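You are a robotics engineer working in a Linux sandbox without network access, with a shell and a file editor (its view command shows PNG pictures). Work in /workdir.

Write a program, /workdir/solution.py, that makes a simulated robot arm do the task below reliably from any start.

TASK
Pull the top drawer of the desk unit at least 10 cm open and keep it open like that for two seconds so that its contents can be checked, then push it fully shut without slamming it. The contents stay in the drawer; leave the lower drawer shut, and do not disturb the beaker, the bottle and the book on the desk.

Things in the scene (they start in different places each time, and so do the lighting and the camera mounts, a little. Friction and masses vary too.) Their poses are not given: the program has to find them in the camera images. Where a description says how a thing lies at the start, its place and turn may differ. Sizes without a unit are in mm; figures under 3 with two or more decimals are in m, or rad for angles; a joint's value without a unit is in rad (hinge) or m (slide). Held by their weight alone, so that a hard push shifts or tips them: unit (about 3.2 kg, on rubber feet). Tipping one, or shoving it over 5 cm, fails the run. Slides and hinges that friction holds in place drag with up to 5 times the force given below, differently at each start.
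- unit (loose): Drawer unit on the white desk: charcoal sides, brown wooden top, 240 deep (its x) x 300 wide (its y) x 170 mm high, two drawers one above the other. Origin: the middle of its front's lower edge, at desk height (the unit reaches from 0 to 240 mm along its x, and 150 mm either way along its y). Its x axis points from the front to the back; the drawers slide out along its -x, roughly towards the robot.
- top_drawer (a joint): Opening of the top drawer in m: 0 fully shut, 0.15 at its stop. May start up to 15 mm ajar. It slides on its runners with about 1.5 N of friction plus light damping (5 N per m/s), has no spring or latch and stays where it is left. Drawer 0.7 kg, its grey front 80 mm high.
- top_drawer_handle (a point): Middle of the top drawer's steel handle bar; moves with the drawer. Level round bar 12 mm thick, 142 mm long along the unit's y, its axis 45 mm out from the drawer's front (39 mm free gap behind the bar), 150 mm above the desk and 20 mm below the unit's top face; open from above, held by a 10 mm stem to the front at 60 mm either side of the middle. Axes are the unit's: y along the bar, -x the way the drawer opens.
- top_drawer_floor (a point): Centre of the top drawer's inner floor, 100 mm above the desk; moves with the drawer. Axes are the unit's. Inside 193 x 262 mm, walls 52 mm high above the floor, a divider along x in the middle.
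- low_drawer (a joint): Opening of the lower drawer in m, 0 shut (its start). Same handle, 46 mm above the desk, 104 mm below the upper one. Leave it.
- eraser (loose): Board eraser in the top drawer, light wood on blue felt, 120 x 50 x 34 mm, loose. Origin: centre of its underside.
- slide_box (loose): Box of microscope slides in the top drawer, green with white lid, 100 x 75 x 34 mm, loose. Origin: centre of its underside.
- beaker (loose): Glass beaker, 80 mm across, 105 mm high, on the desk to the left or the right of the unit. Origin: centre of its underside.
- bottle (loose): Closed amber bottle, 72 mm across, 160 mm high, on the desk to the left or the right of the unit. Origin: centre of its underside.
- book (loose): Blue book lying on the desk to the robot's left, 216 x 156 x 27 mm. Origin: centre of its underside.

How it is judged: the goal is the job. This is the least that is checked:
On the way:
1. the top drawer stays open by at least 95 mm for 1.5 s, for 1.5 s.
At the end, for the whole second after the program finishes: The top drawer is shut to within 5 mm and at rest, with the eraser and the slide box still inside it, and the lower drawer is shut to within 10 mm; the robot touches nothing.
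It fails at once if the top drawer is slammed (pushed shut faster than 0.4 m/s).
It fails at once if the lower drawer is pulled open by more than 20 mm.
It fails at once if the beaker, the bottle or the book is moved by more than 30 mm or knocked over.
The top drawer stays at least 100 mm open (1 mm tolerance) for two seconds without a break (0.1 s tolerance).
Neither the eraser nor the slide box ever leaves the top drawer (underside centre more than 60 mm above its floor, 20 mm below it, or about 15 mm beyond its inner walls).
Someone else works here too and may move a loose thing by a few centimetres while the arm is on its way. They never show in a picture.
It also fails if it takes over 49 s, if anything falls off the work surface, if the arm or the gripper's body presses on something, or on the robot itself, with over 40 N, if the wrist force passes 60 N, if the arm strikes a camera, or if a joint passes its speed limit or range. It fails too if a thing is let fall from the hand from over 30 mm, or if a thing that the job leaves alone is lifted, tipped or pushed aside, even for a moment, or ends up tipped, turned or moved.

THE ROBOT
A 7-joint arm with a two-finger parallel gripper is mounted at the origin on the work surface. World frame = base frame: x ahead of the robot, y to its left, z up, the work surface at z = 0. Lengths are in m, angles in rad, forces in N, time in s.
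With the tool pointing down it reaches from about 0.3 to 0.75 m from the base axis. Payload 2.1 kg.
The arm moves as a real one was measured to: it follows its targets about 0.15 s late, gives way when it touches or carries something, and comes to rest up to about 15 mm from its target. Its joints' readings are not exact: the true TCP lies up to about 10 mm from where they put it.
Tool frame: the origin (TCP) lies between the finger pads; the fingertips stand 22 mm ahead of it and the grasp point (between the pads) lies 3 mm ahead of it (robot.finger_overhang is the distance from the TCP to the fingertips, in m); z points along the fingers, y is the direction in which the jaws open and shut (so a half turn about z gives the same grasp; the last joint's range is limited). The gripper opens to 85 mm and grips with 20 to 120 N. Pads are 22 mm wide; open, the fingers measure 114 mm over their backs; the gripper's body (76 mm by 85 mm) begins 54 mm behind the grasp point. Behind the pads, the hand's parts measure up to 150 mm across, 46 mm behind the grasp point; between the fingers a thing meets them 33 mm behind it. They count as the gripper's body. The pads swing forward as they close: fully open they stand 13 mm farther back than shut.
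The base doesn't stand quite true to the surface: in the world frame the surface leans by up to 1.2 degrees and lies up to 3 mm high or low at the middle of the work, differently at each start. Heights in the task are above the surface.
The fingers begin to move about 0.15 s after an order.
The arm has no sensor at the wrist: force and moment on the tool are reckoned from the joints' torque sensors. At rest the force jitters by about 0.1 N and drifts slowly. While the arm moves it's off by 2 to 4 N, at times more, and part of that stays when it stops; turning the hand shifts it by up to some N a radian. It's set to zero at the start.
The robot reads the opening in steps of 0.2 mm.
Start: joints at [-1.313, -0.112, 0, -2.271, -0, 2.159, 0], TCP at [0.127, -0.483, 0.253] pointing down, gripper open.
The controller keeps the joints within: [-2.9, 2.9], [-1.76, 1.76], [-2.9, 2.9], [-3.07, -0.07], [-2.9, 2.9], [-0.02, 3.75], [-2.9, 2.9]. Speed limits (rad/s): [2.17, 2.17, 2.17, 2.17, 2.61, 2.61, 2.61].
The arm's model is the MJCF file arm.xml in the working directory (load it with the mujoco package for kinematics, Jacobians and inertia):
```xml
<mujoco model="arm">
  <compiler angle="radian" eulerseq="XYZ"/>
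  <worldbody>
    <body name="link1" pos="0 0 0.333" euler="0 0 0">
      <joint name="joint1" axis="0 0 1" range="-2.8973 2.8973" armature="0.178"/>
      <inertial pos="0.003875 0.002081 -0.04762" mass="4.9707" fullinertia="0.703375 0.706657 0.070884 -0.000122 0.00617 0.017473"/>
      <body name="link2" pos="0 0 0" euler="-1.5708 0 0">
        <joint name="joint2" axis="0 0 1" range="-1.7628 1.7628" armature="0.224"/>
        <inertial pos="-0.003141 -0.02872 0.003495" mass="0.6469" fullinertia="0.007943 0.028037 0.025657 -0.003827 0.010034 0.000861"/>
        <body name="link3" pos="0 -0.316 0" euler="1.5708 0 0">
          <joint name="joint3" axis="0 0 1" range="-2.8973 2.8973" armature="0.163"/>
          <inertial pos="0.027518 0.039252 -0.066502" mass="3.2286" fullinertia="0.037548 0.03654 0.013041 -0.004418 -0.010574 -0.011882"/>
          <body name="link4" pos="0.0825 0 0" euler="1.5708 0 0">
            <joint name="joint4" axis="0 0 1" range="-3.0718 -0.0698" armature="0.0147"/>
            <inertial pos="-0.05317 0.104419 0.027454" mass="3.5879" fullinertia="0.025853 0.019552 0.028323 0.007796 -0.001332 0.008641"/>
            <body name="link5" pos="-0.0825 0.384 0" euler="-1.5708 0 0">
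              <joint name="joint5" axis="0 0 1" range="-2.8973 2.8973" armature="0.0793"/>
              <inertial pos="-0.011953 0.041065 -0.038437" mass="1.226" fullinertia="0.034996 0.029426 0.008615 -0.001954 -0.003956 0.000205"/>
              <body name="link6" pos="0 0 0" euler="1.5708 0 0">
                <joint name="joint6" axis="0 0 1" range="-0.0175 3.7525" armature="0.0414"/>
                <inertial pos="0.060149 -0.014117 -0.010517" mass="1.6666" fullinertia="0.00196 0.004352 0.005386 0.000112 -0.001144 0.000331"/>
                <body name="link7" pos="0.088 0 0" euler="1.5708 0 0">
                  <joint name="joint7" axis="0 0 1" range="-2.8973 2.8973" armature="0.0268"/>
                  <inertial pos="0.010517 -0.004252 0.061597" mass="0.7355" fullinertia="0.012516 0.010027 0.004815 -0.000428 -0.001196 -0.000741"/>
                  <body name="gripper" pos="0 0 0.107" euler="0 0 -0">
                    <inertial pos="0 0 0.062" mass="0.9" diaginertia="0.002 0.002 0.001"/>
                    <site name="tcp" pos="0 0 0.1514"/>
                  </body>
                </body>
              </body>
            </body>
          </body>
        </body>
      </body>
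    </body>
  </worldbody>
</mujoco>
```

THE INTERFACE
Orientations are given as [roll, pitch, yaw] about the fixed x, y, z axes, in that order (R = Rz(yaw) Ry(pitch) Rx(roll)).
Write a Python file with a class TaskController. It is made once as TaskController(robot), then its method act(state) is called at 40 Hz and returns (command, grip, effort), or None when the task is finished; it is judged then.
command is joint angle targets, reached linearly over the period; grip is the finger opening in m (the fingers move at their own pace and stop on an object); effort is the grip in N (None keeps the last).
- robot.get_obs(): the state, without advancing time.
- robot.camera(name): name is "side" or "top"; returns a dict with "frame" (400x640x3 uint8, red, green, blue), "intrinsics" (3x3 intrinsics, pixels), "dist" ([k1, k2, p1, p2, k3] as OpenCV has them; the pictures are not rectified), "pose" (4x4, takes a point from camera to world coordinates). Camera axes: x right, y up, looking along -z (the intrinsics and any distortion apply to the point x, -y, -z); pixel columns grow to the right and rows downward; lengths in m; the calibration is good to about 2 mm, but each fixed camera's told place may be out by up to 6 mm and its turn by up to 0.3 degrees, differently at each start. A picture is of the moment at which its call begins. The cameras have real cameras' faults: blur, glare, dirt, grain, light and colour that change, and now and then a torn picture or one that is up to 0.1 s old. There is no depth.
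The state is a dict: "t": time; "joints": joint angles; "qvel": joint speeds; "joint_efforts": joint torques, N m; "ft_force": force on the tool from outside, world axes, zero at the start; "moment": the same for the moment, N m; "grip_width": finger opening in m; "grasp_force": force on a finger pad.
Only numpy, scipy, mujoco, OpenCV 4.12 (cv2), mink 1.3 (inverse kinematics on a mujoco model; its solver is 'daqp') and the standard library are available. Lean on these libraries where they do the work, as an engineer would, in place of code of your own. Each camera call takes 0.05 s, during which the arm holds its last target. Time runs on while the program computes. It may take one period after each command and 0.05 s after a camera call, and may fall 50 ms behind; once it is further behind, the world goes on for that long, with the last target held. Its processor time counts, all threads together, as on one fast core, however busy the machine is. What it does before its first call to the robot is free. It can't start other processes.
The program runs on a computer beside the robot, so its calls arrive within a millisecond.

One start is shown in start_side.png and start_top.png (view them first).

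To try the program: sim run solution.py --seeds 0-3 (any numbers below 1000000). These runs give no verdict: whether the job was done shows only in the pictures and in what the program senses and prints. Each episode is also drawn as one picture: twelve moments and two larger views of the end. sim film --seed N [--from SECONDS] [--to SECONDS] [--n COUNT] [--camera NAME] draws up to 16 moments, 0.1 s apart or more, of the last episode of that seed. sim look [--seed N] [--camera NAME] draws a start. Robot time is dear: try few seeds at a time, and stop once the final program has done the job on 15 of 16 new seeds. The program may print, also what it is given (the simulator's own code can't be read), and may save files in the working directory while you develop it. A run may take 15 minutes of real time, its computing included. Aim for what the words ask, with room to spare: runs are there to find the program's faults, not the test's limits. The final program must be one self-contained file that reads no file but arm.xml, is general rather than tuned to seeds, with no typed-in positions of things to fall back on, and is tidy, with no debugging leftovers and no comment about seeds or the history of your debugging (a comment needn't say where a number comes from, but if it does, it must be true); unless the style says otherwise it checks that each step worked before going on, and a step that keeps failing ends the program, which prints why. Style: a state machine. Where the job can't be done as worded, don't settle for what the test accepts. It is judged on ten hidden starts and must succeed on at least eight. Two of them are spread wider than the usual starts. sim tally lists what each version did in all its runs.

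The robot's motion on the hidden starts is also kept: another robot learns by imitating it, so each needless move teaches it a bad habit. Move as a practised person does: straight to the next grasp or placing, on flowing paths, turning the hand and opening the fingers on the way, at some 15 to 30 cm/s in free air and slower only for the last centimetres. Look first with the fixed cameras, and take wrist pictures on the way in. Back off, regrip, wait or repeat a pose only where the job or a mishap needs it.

View /workdir/start_side.png

View /workdir/start_top.png

```bash
cd /workdir; ls -la; sim --help; sim run --help; sim look --help; sim film --help; nproc; python -V
```

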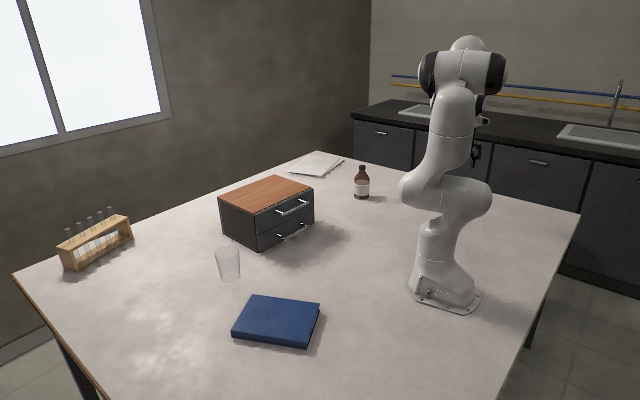

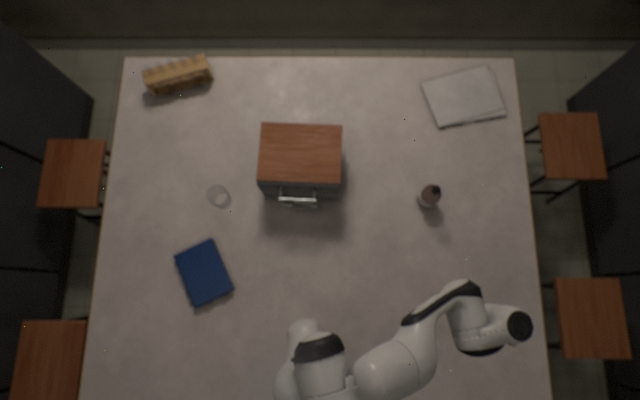

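```text
total 600
drwxr-xr-x  3 agent agent   4096 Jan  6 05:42 .
drwxr-xr-x 23 root  root    4096 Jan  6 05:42 ..
-rw-r--r--  1 agent agent   2534 Jan  1  1970 arm.xml
drwxr-xr-x  2 agent agent   4096 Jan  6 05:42 pics
-rw-r--r--  1 agent agent 313163 Jan  1  1970 start_side.png
-rw-r--r--  1 agent agent 281496 Jan  1  1970 start_top.png
usage: sim [-h] {run,look,film,tally} ...

positional arguments:
  {run,look,film,tally}

options:
  -h, --help            show this help message and exit
usage: sim run [-h] [--seeds SEEDS] [--film] program

positional arguments:
  program

options:
  -h, --help     show this help message and exit
  --seeds SEEDS
  --film
usage: sim look [-h] [--seed SEED] [--camera CAMERA]

options:
  -h, --help       show this help message and exit
  --seed SEED
  --camera CAMERA
usage: sim film [-h] [--seed SEED] [--from START] [--to STOP] [--n N]
                [--camera CAMERA]

options:
  -h, --help       show this help message and exit
  --seed SEED
  --from START
  --to STOP
  --n N
  --camera CAMERA
4
Python 3.13.15
```

```bash
cd /workdir; mkdir -p data dev; cat > dev/cap.py <<'E'
import numpy as np, pickle, time, os
class TaskController:
    def __init__(s, robot):
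        s.r=robot
    def act(s, st):
        d={c:[s.r.camera(c) for _ in range(3)] for c in ('side','top')}
        d['st']=st
        n=len(os.listdir('/workdir/data'))
        pickle.dump(d,open('/workdir/data/c_%d.pkl'%time.time_ns(),'wb'))
        print(st, [a for a in dir(s.r) if a[0]!='_'], s.r.finger_overhang)
        for c in ('side','top'):
            print({k:v for k,v in d[c][0].items() if k!='frame'})
        return None
E
time sim run dev/cap.py --seeds 0-1; ls data pics; sim tally
```

```text
seed 0: ran (1.6 s)
  peaks (forces smoothed over 0.04 s; joint_speed as a share of its limit): {'wrist_N': 0.06, 'joint_speed': 0.0}
  printed:
    {'t': 0.0, 'joints': array([-1.31300504e+00, -1.11161843e-01,  4.86744546e-05, -2.27172477e+00,
            1.90704599e-08,  2.15917293e+00,  9.57938572e-06]), 'qvel': array([-1.95528068e-03, -6.90085058e-04, -1.64576675e-03,  8.31548721e-05,
            6.49426238e-04,  2.08560217e-03,  2.26940108e-04]), 'joint_efforts': array([-1.01298970e-01, -2.60490220e+01, -1.97054500e-01,  2.27932435e+01,
            5.83143587e-01,  2.53708371e+00,  1.12734771e-02]), 'ft_force': array([0., 0., 0.]), 'moment': array([-0.00157727, -0.00102024, -0.00237247]), 'grasp_force': 0.0, 'grip_width': 0.085491} ['Unreachable', 'camera', 'finger_overhang', 'get_obs'] 0.022
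    {'intrinsics': array([[385.92777778,   0.        , 319.67222222],
           [  0.        , 385.76111111, 204.13333333],
           [  0.        ,   0.        ,   1.        ]]), 'dist': array([-7.390e-03, -5.318e-02, -5.800e-04,  2.000e-05,  3.621e-02]), 'pose': array([[-0.75669312,  0.30040234, -0.58066682, -0.36242283],
           [-0.65371145, -0.33575248,  0.67818258,  0.95691195],
           [ 0.00876731,  0.89276464,  0.45043804,  0.77948189],
           [ 0.        ,  0.        ,  0.        ,  1.        ]])}
    {'intrinsics': array([[392.13,   0.  , 325.23],
           [  0.  , 391.63, 207.35],
           [  0.  ,   0.  ,   1.  ]]), 'dist': array([-0.04974,  0.06047,  0.00043,  0.00074, -0.02034]), 'pose': array([[-0.02094694,  0.97470414, -0.22251532,  0.1878801 ],
           [-0.99969128, -0.02339455, -0.00836928, -0.06983575],
           [-0.01336322,  0.22227131,  0.97489327,  1.5001259 ],
           [ 0.        ,  0.        ,  0.        ,  1.        ]])}
seed 1: ran (1.6 s)
  peaks (forces smoothed over 0.04 s; joint_speed as a share of its limit): {'wrist_N': 0.1, 'joint_speed': 0.0}
  printed:
    {'t': 0.0, 'joints': array([-1.31299896e+00, -1.11157384e-01,  1.11972744e-06, -2.27173248e+00,
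            1.59974943e-06,  2.15918886e+00, -2.70413470e-06]), 'qvel': array([-0.00170551,  0.00029085,  0.00258165,  0.00195462,  0.00116541,
            0.00153674,  0.00123795]), 'joint_efforts': array([ 4.13465289e-01, -2.62135662e+01,  3.74107217e-01,  2.27559951e+01,
            6.08150703e-01,  2.52958994e+00,  8.61820455e-03]), 'ft_force': array([0., 0., 0.]), 'moment': array([ 0.00234117, -0.0053565 ,  0.00158477]), 'grasp_force': 0.0, 'grip_width': 0.085491} ['Unreachable', 'camera', 'finger_overhang', 'get_obs'] 0.022
    {'intrinsics': array([[385.92777778,   0.        , 319.67222222],
           [  0.        , 385.76111111, 204.13333333],
           [  0.        ,   0.        ,   1.        ]]), 'dist': array([-7.390e-03, -5.318e-02, -5.800e-04,  2.000e-05,  3.621e-02]), 'pose': array([[-0.77039021,  0.28689913, -0.56937493, -0.35010083],
           [-0.63754093, -0.35556134,  0.6834601 ,  0.98071444],
           [-0.0063636 ,  0.88953079,  0.45683091,  0.7926065 ],
           [ 0.        ,  0.        ,  0.        ,  1.        ]])}
    {'intrinsics': array([[392.13,   0.  , 325.23],
           [  0.  , 391.63, 207.35],
           [  0.  ,   0.  ,   1.  ]]), 'dist': array([-0.04974,  0.06047,  0.00043,  0.00074, -0.02034]), 'pose': array([[-3.52630428e-02,  9.76503207e-01, -2.12598225e-01,
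             1.95056145e-01],
           [-9.99344916e-01, -3.61874187e-02, -4.57142860e-04,
            -4.08960236e-02],
           [-8.13978245e-03,  2.12442835e-01,  9.77139594e-01,
             1.52366526e+00],
           [ 0.00000000e+00,  0.00000000e+00,  0.00000000e+00,
             1.00000000e+00]])}
2 run
data:
c_1799214174230274720.pkl
c_1799214174387025882.pkl

pics:
version 1, dev/cap.py: 2 runs, on seeds 0-1; peak wrist force 0 N, highest fall 0 mm, largest shift of a thing to be left alone 0 mm
The program as it stands hasn't run.

real	0m4.603s
user	0m0.024s
sys	0m0.008s
```

```bash
cd /workdir; sed -i '/print/d; /for c in (.side.,.top.):$/d' dev/cap.py; cat dev/cap.py; sim run dev/cap.py --seeds 2-15 | grep -c ran; 
cat > dev/mont.py <<'E'
import pickle,glob,cv2,numpy as np
fs=sorted(glob.glob('data/c_*.pkl'))
for c in ('side','top'):
    ims=[pickle.load(open(f,'rb'))[c][0]['frame'][:,:,::-1] for f in fs[:16]]
    cv2.imwrite(f'pics/m_{c}.png',np.vstack([np.hstack([cv2.resize(i,(480,300),interpolation=cv2.INTER_AREA) for i in ims[k:k+4]]) for k in range(0,16,4)]))
E
python dev/mont.py; ls pics
```

View /workdir/pics/m_side.png

View /workdir/pics/m_top.png

```text
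import numpy as np, pickle, time, os
class TaskController:
    def __init__(s, robot):
        s.r=robot
    def act(s, st):
        d={c:[s.r.camera(c) for _ in range(3)] for c in ('side','top')}
        d['st']=st
        n=len(os.listdir('/workdir/data'))
        pickle.dump(d,open('/workdir/data/c_%d.pkl'%time.time_ns(),'wb'))
        return None
14
m_side.png
m_top.png
```

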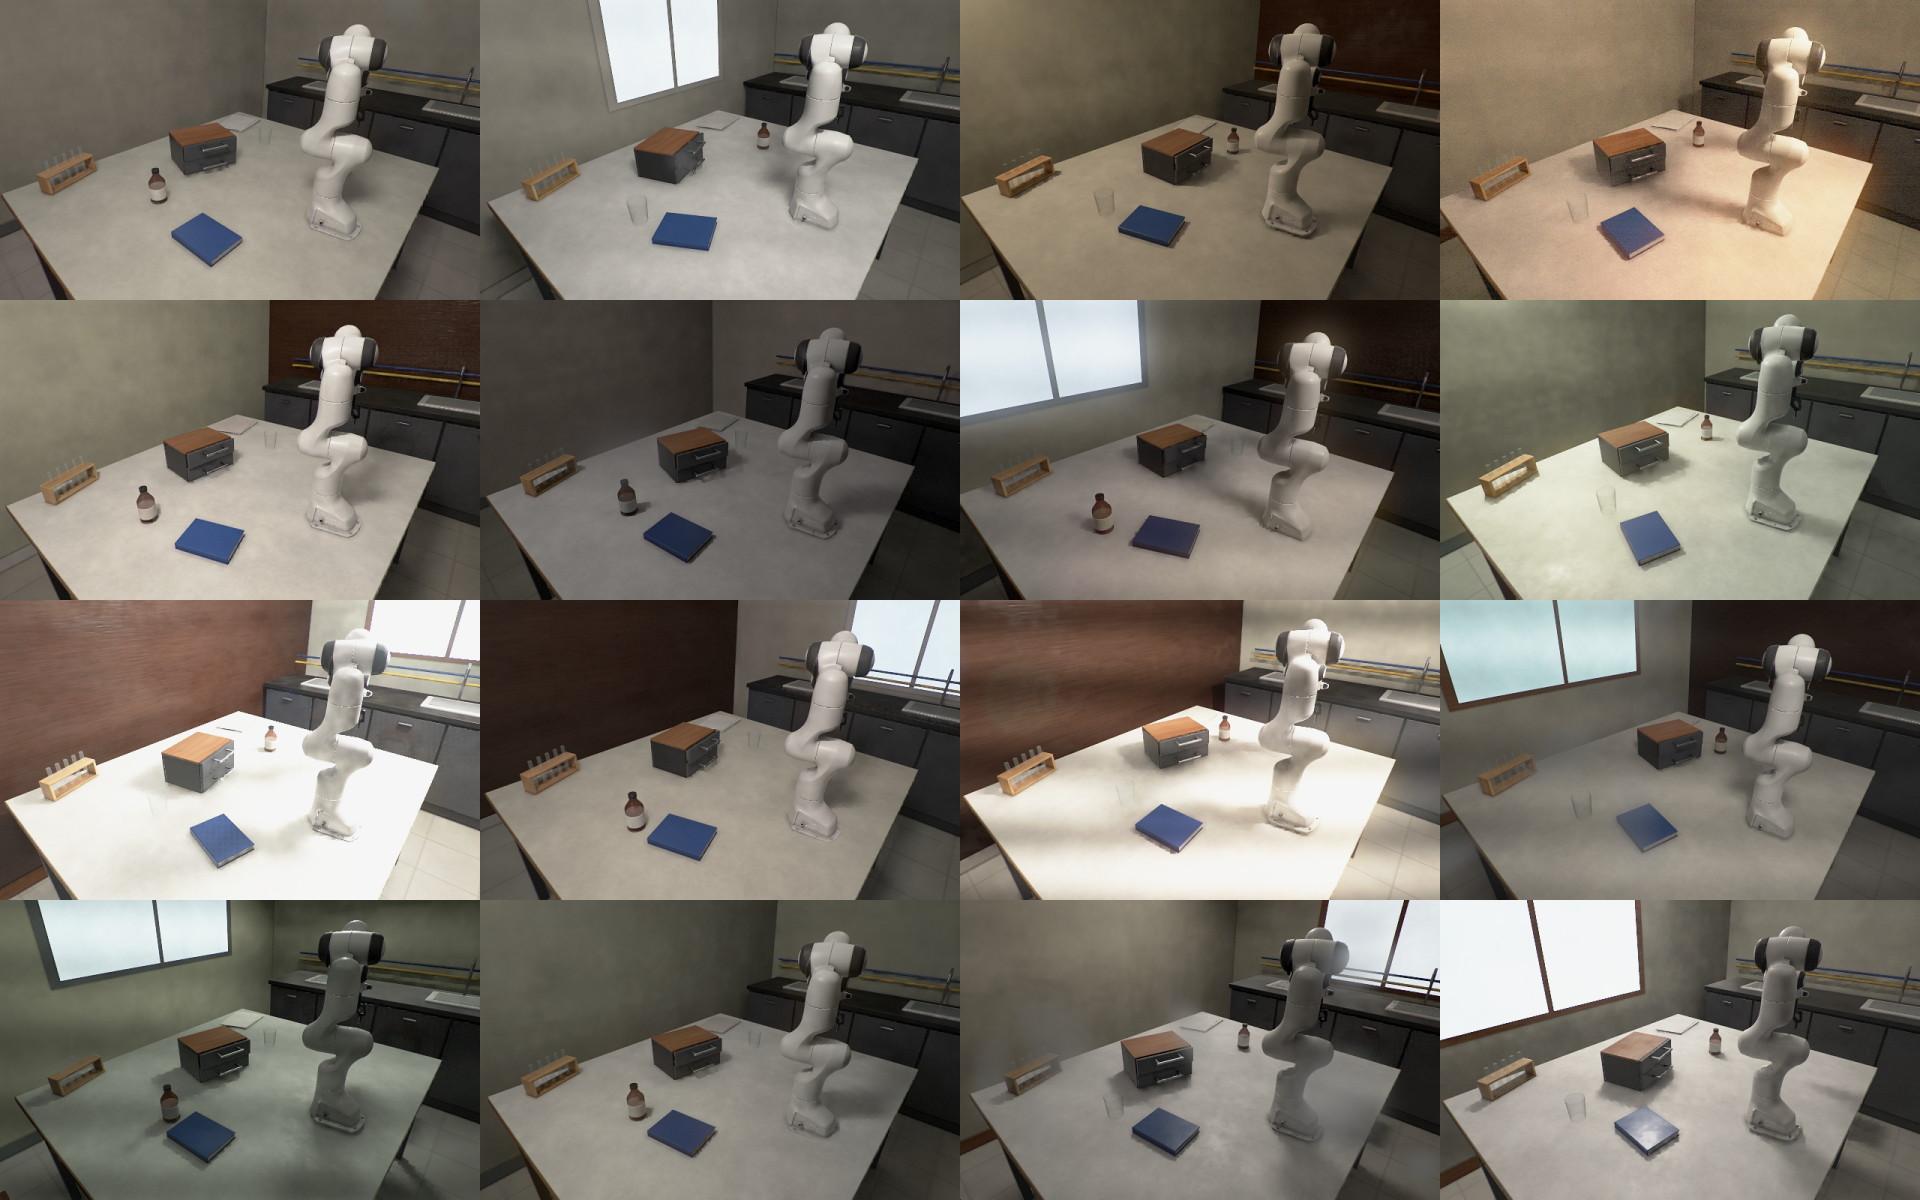

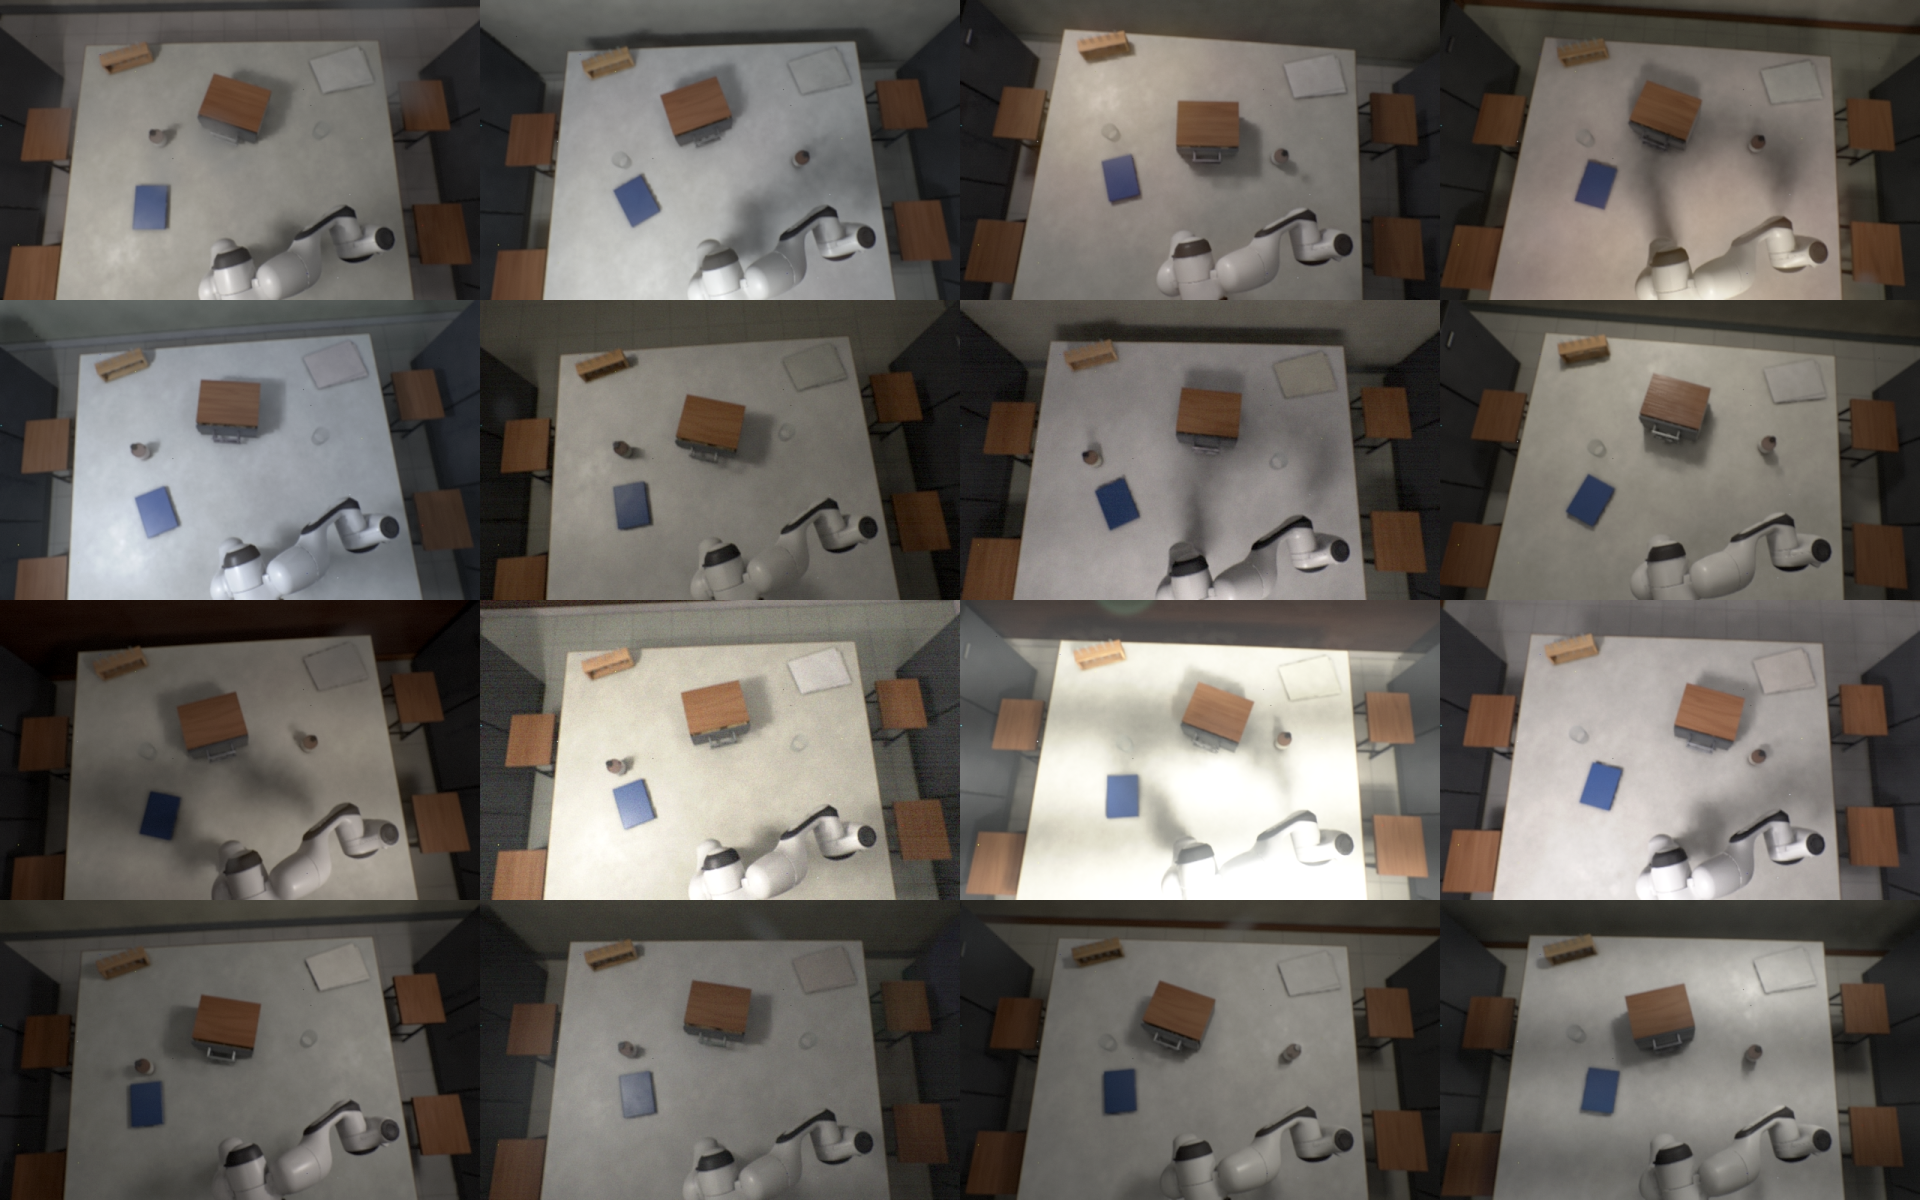

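```bash
cd /workdir; cat > dev/zoom.py <<'E'
import pickle,glob,cv2,numpy as np
fs=sorted(glob.glob('data/c_*.pkl'))
for c,(x0,y0,w,h) in (('side',(195,140,160,120)),('top',(225,95,160,140))):
    ims=[pickle.load(open(f,'rb'))[c][0]['frame'][y0:y0+h,x0:x0+w,::-1] for f in fs[:16]]
    ims=[np.clip(i*(200/np.percentile(i,95)),0,255).astype(np.uint8) for i in ims]
    cv2.imwrite(f'pics/z_{c}.png',np.vstack([np.hstack([cv2.resize(i,None,fx=3,fy=3,interpolation=cv2.INTER_CUBIC) for i in ims[k:k+4]]) for k in range(0,16,4)]))
E
python dev/zoom.py
```

View /workdir/pics/z_side.png

View /workdir/pics/z_top.png

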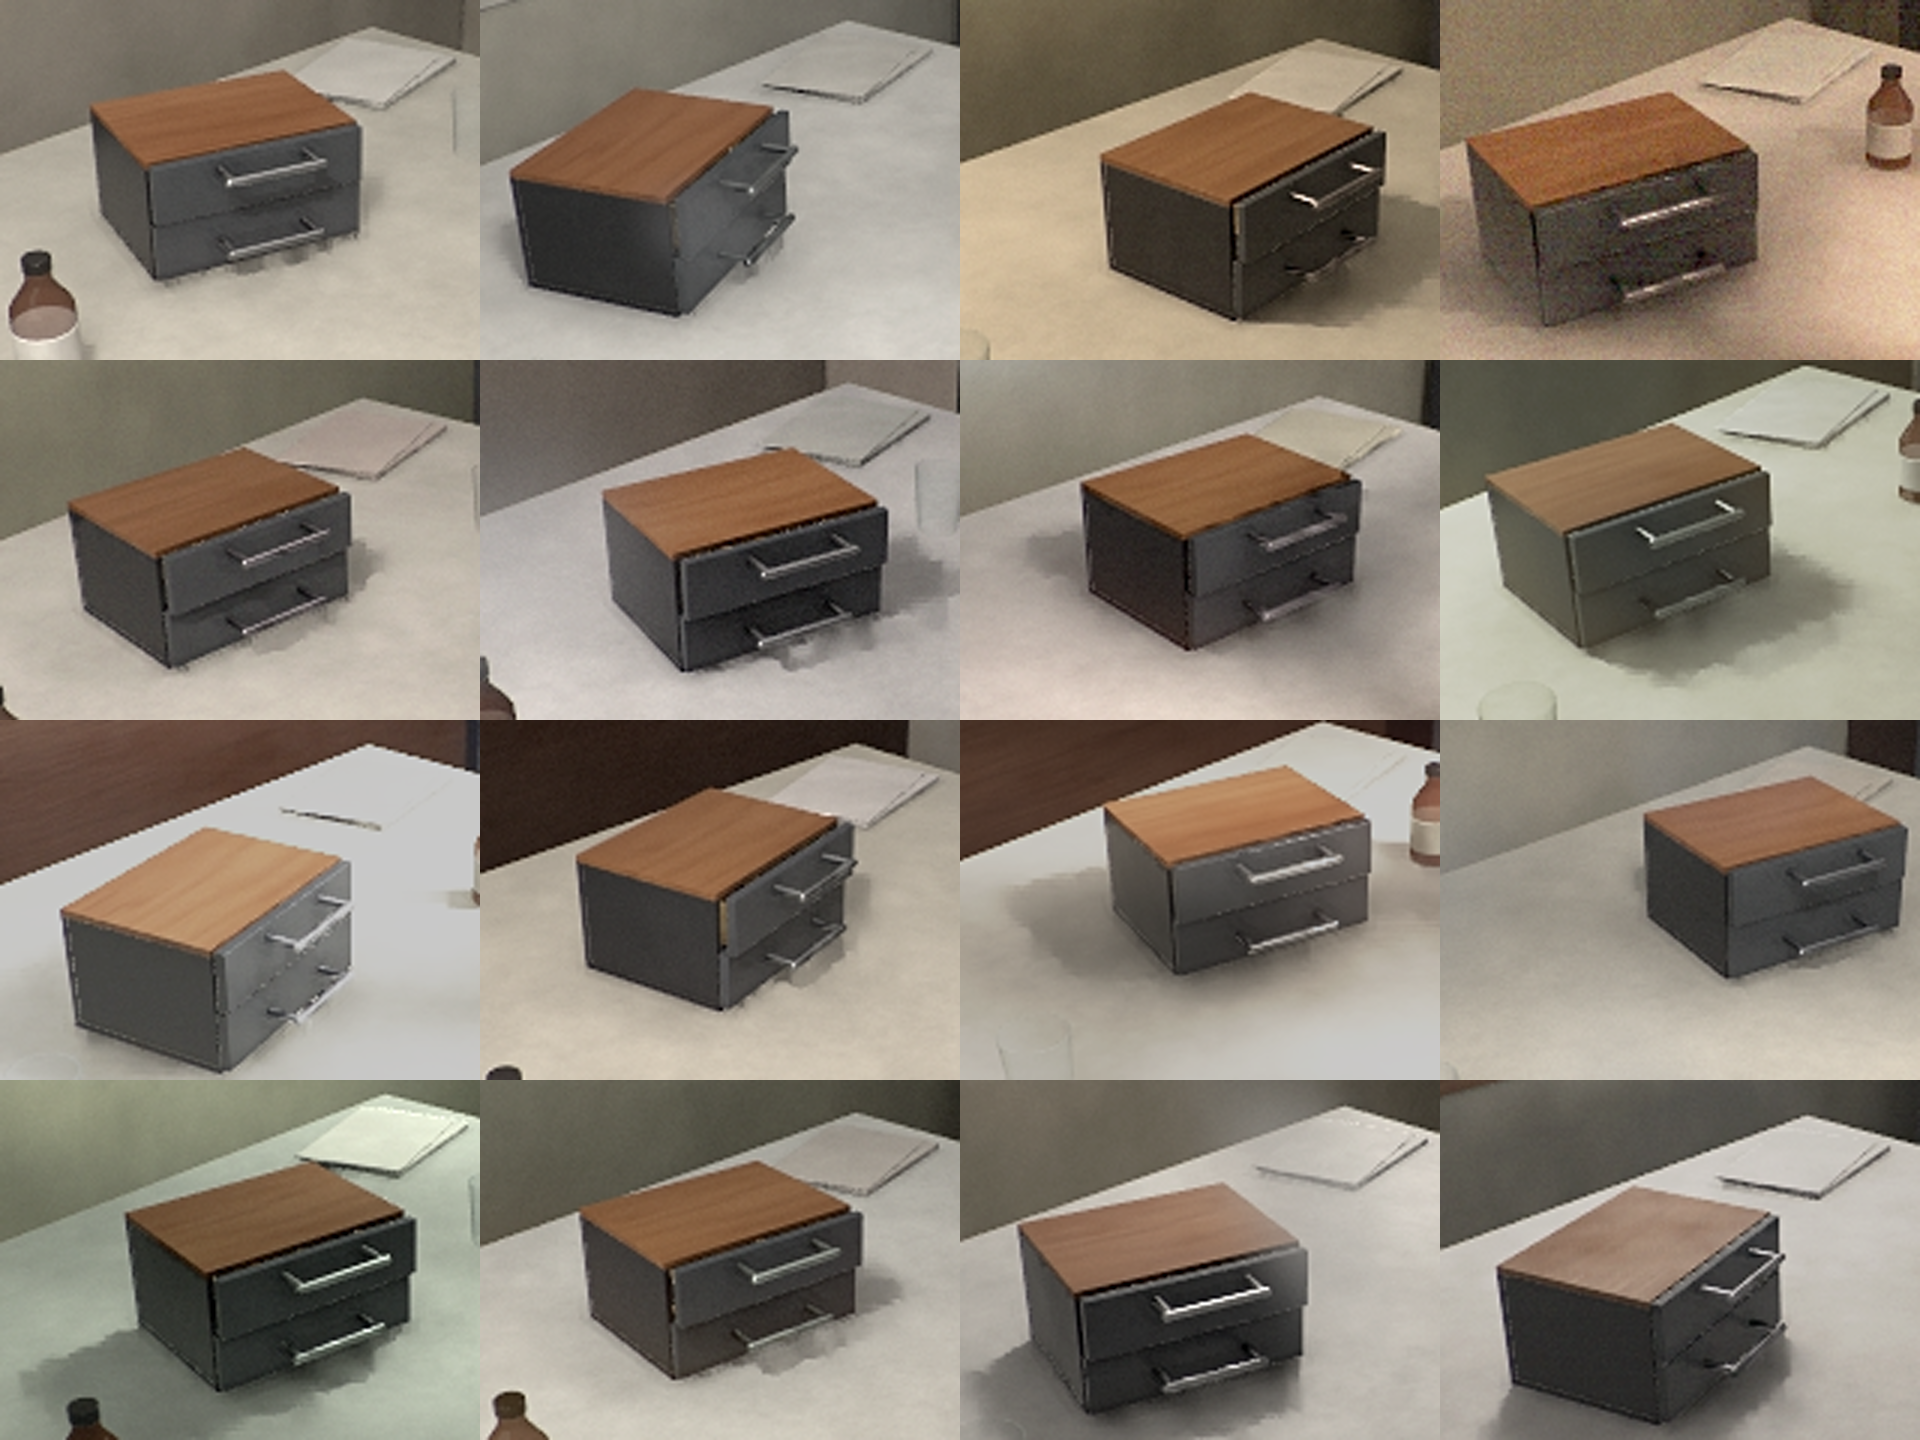

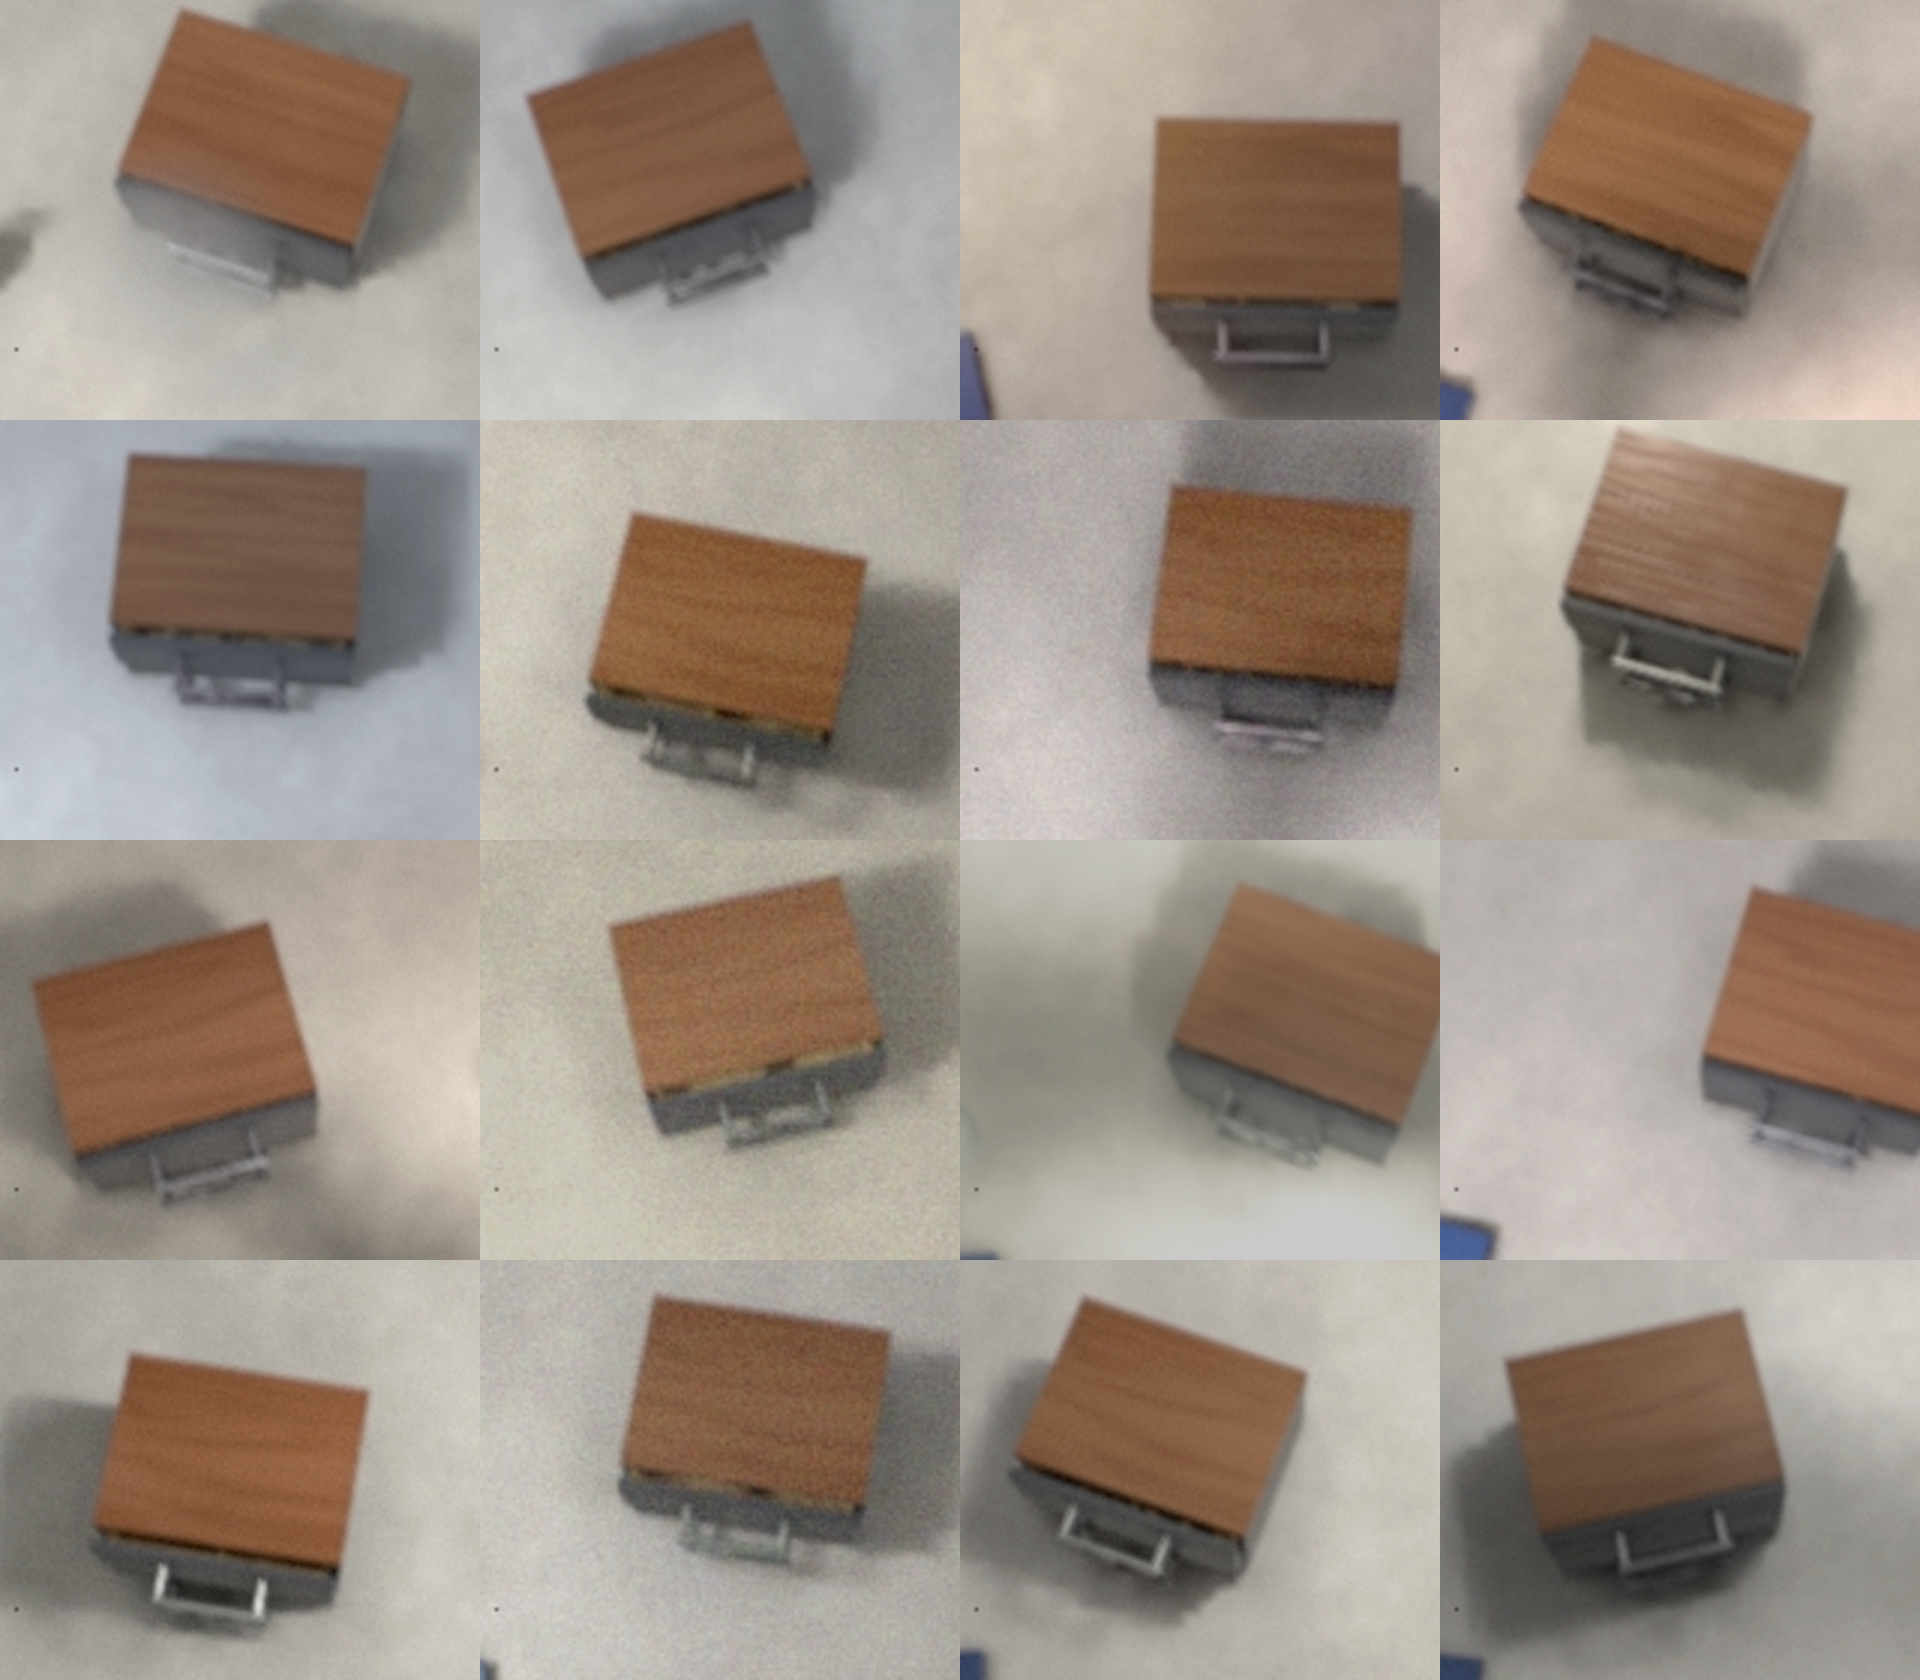

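```bash
cd /workdir; cat > dev/v0.py <<'E'
import pickle,glob,cv2,numpy as np,time
from scipy.spatial.transform import Rotation as Rot
from scipy.optimize import least_squares
def proj(c,P):
    T=c['pose']; p=(P-T[:3,3])@T[:3,:3]*[1,-1,-1]
    x=p[...,0]/p[...,2];y=p[...,1]/p[...,2];k1,k2,p1,p2,k3=c['dist'];r=x*x+y*y
    g=1+r*(k1+r*(k2+r*k3));K=c['intrinsics']
    return np.stack([K[0,0]*(x*g+2*p1*x*y+p2*(r+2*x*x))+K[0,2],K[1,1]*(y*g+p1*(r+2*y*y)+2*p2*x*y)+K[1,2]],-1)
def samp(im,uv):
    uv=uv.astype(np.float32); return cv2.remap(im,uv[...,0],uv[...,1],cv2.INTER_LINEAR)
def coarse(c):
    xs=np.arange(.25,1.1,.005);ys=np.arange(-.55,.55,.005)
    G=np.stack([*np.meshgrid(xs,ys),np.full((len(ys),len(xs)),.17)],-1)
    b=cv2.GaussianBlur(samp(c['frame'].astype(np.float32),proj(c,G)),(0,0),1)+5
    w=np.log(b[...,0])-.5*np.log(b[...,1])-.5*np.log(b[...,2]); w-=np.median(w)
    m=(w>.5*np.percentile(w,97)).astype(np.uint8)
    cs,_=cv2.findContours(cv2.morphologyEx(m,cv2.MORPH_OPEN,np.ones((5,5))),cv2.RETR_EXTERNAL,cv2.CHAIN_APPROX_NONE)
    (u,v),(a,bb),an=cv2.minAreaRect(max(cs,key=cv2.contourArea))
    if a>bb: a,bb,an=bb,a,an+90
    yaw=np.radians((an+90)%180-90)
    return np.array([xs[0]+u*.005-.12*np.cos(yaw),ys[0]+v*.005-.12*np.sin(yaw),0,0,0,yaw]),(a*5,bb*5)
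def W(p,L): return L@Rot.from_euler('xyz',p[3:6]).as_matrix().T+p[:3]
C=np.array([[0,-.15,.17],[0,.15,.17],[.24,.15,.17],[.24,-.15,.17]])
def meas(c,p,segs,rng):
    im=c['frame'].astype(np.float32);out=[]
    for a,b in segs:
        t=np.linspace(.08,.92,48)[:,None];L=a+(b-a)*t;uv=proj(c,W(p,L));d=uv[-1]-uv[0];n=np.array([-d[1],d[0]])/np.hypot(*d)
        s=np.arange(-rng-1,rng+1.01,.25)
        pr=samp(im,uv[:,None]+s[None,:,None]*n).reshape(6,8,-1,3).mean(1)
        w=pr[...,0]-.5*pr[...,1]-.5*pr[...,2]
        g=np.linalg.norm(pr[:,8:]-pr[:,:-8],axis=-1)*0+abs(w[:,8:]-w[:,:-8])
        k=g.argmax(1)
        for i in range(6):
            ww=np.clip(g[i]-.7*g[i].max(),0,None)*(abs(np.arange(g.shape[1])-k[i])<8);o=(ww*s[4:-4]).sum()/ww.sum()
            out.append((L.reshape(6,8,3)[i].mean(0),uv.reshape(6,8,2)[i].mean(0)+o*n,n))
    return [np.array(x) for x in zip(*out)]
segs=[(C[i],C[(i+1)%4]) for i in range(4)]
def fit(c,p):
    p=p.copy()
    for rng in (5,3,2):
        L,uv,n=meas(c,p,segs,rng)
        def f(x):
            q=p.copy();q[[0,1,5]]=x
            return ((proj(c,W(q,L))-uv)*n).sum(1)
        r=least_squares(f,p[[0,1,5]],loss='cauchy',f_scale=.5);p[[0,1,5]]=r.x
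    return p,r.fun
if __name__=='__main__':
  np.set_printoptions(precision=2,suppress=True,linewidth=200)
  tiles={'side':[],'top':[]}
  for i,f in enumerate(sorted(glob.glob('data/c_*.pkl'))):
    d=pickle.load(open(f,'rb'));p,sz=coarse(d['top'][0]);o=[]
    for cn in ('top','side'):
        c=dict(d[cn][0]);c['frame']=np.mean([x['frame'] for x in d[cn]],0)
        q,r=fit(c,p);o+=[q[:2]*1e3,np.degrees(q[5:]),r.reshape(4,6).mean(1)]
        ctr=proj(c,W(q,np.array([-.01,0,.1])));Z=8;x0,y0=(ctr-[45,38]).astype(int)
        im=c['frame'][y0:y0+76,x0:x0+100];im=cv2.resize(np.clip(255*(im/np.percentile(im,97))**.7,0,255).astype(np.uint8)[...,::-1],None,fx=Z,fy=Z,interpolation=cv2.INTER_CUBIC)
        for a,b in segs+[(C[k],C[k]*[1,1,0]) for k in (0,1)]+[(np.array([-.045,-.071,z]),np.array([-.045,.071,z])) for z in (.046,.15)]:
            for u in (proj(c,W(q,a+(b-a)*np.linspace(0,1,12)[:,None]))-[x0,y0]+.5)*Z: cv2.circle(im,tuple(u.astype(int)),2,(0,255,0),-1)
        tiles[cn].append(im)
    print(i,np.array(sz),*o)
  t=tiles['side'];cv2.imwrite('pics/o.png',np.vstack([np.hstack([t[a],t[b]]) for a,b in ((0,15),(9,12),(8,11))]))
E
python dev/v0.py
```

View /workdir/pics/o.png

```text
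0 [227.69 297.74] [640.92  22.99] [-19.66] [-1.78 -0.14 -0.2  -0.12] [628.93  34.5 ] [-19.46] [-0.22 -0.14 -1.1  -0.26]
1 [229.27 292.51] [627.92  51.1 ] [17.8] [-1.73 -0.28 -0.22 -0.89] [625.34  66.28] [18.] [-0.14  0.3  -1.79  0.47]
2 [230.77 296.52] [504.28 -46.1 ] [3.38] [-1.62 -0.28 -0.18 -0.38] [519.29 -34.29] [2.34] [-0.28  0.16 -0.41  1.36]
3 [229.08 295.89] [596.04 105.48] [-16.99] [-1.82 -0.47 -0.15 -0.37] [601.84 114.76] [-15.65] [-0.14 -0.24 -1.64 -0.39]
4 [229.87 295.01] [629.45  17.19] [-8.72] [-1.27 -0.48 -0.23 -0.42] [634.34  26.95] [-9.05] [-0.14 -0.01 -0.23 -0.02]
5 [232.75 297.88] [551.62  30.57] [-16.39] [-0.59 -0.12 -0.42 -0.12] [559.26  38.56] [-16.82] [-0.47  0.09 -0.38  0.12]
6 [230.87 294.81] [588.48 -68.81] [-4.7] [-1.78 -0.47 -0.16 -0.38] [604.5  -65.97] [-4.64] [-0.21  0.18 -0.86  0.88]
7 [226.7  299.12] [643.16  52.46] [-10.21] [-0.14 -0.12 -1.92 -0.12] [656.57  57.02] [-11.58] [-0.29  0.04 -0.39  0.06]
8 [225.53 295.15] [553.63  56.27] [11.26] [-1.87 -0.33 -0.18 -0.37] [559.93  60.05] [11.94] [-0.12  0.33 -1.81  0.28]
9 [228.48 296.14] [625.29 -38.13] [11.11] [-1.11 -0.4  -0.26 -0.59] [591.79   2.36] [12.42] [-1.72  0.2  -0.23  0.38]
10 [227.68 297.25] [590.7  -52.39] [-18.66] [-1.77 -0.39 -0.18 -0.36] [609.78 -49.98] [-18.84] [-0.21  0.17 -0.29  0.24]
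11 [226.77 295.89] [ 586.53 -152.06] [-14.32] [-0.13 -0.37 -1.85 -0.36] [ 560.51 -124.73] [-12.81] [-1.61  0.01 -0.37  0.03]
12 [232.73 296.07] [543.   51.8] [-12.97] [-1.05 -0.35 -0.28 -0.23] [559.48  52.9 ] [-12.47] [-0.23  0.27 -0.31  0.97]
13 [231.74 296.21] [614.32   6.35] [-9.62] [-0.35 -0.31 -0.28 -0.29] [604.58  16.82] [-8.78] [-0.19  0.16 -1.19  0.3 ]
14 [227.68 298.84] [579.95 138.63] [-18.58] [-1.75 -0.05 -0.16 -0.03] [585.38 137.71] [-18.66] [-0.16 -0.21 -1.52 -0.72]
15 [222.68 294.96] [579.62  45.83] [14.75] [-0.13 -0.51 -1.86 -0.28] [582.93  51.22] [14.84] [-0.15  0.16 -1.49  1.55]
```

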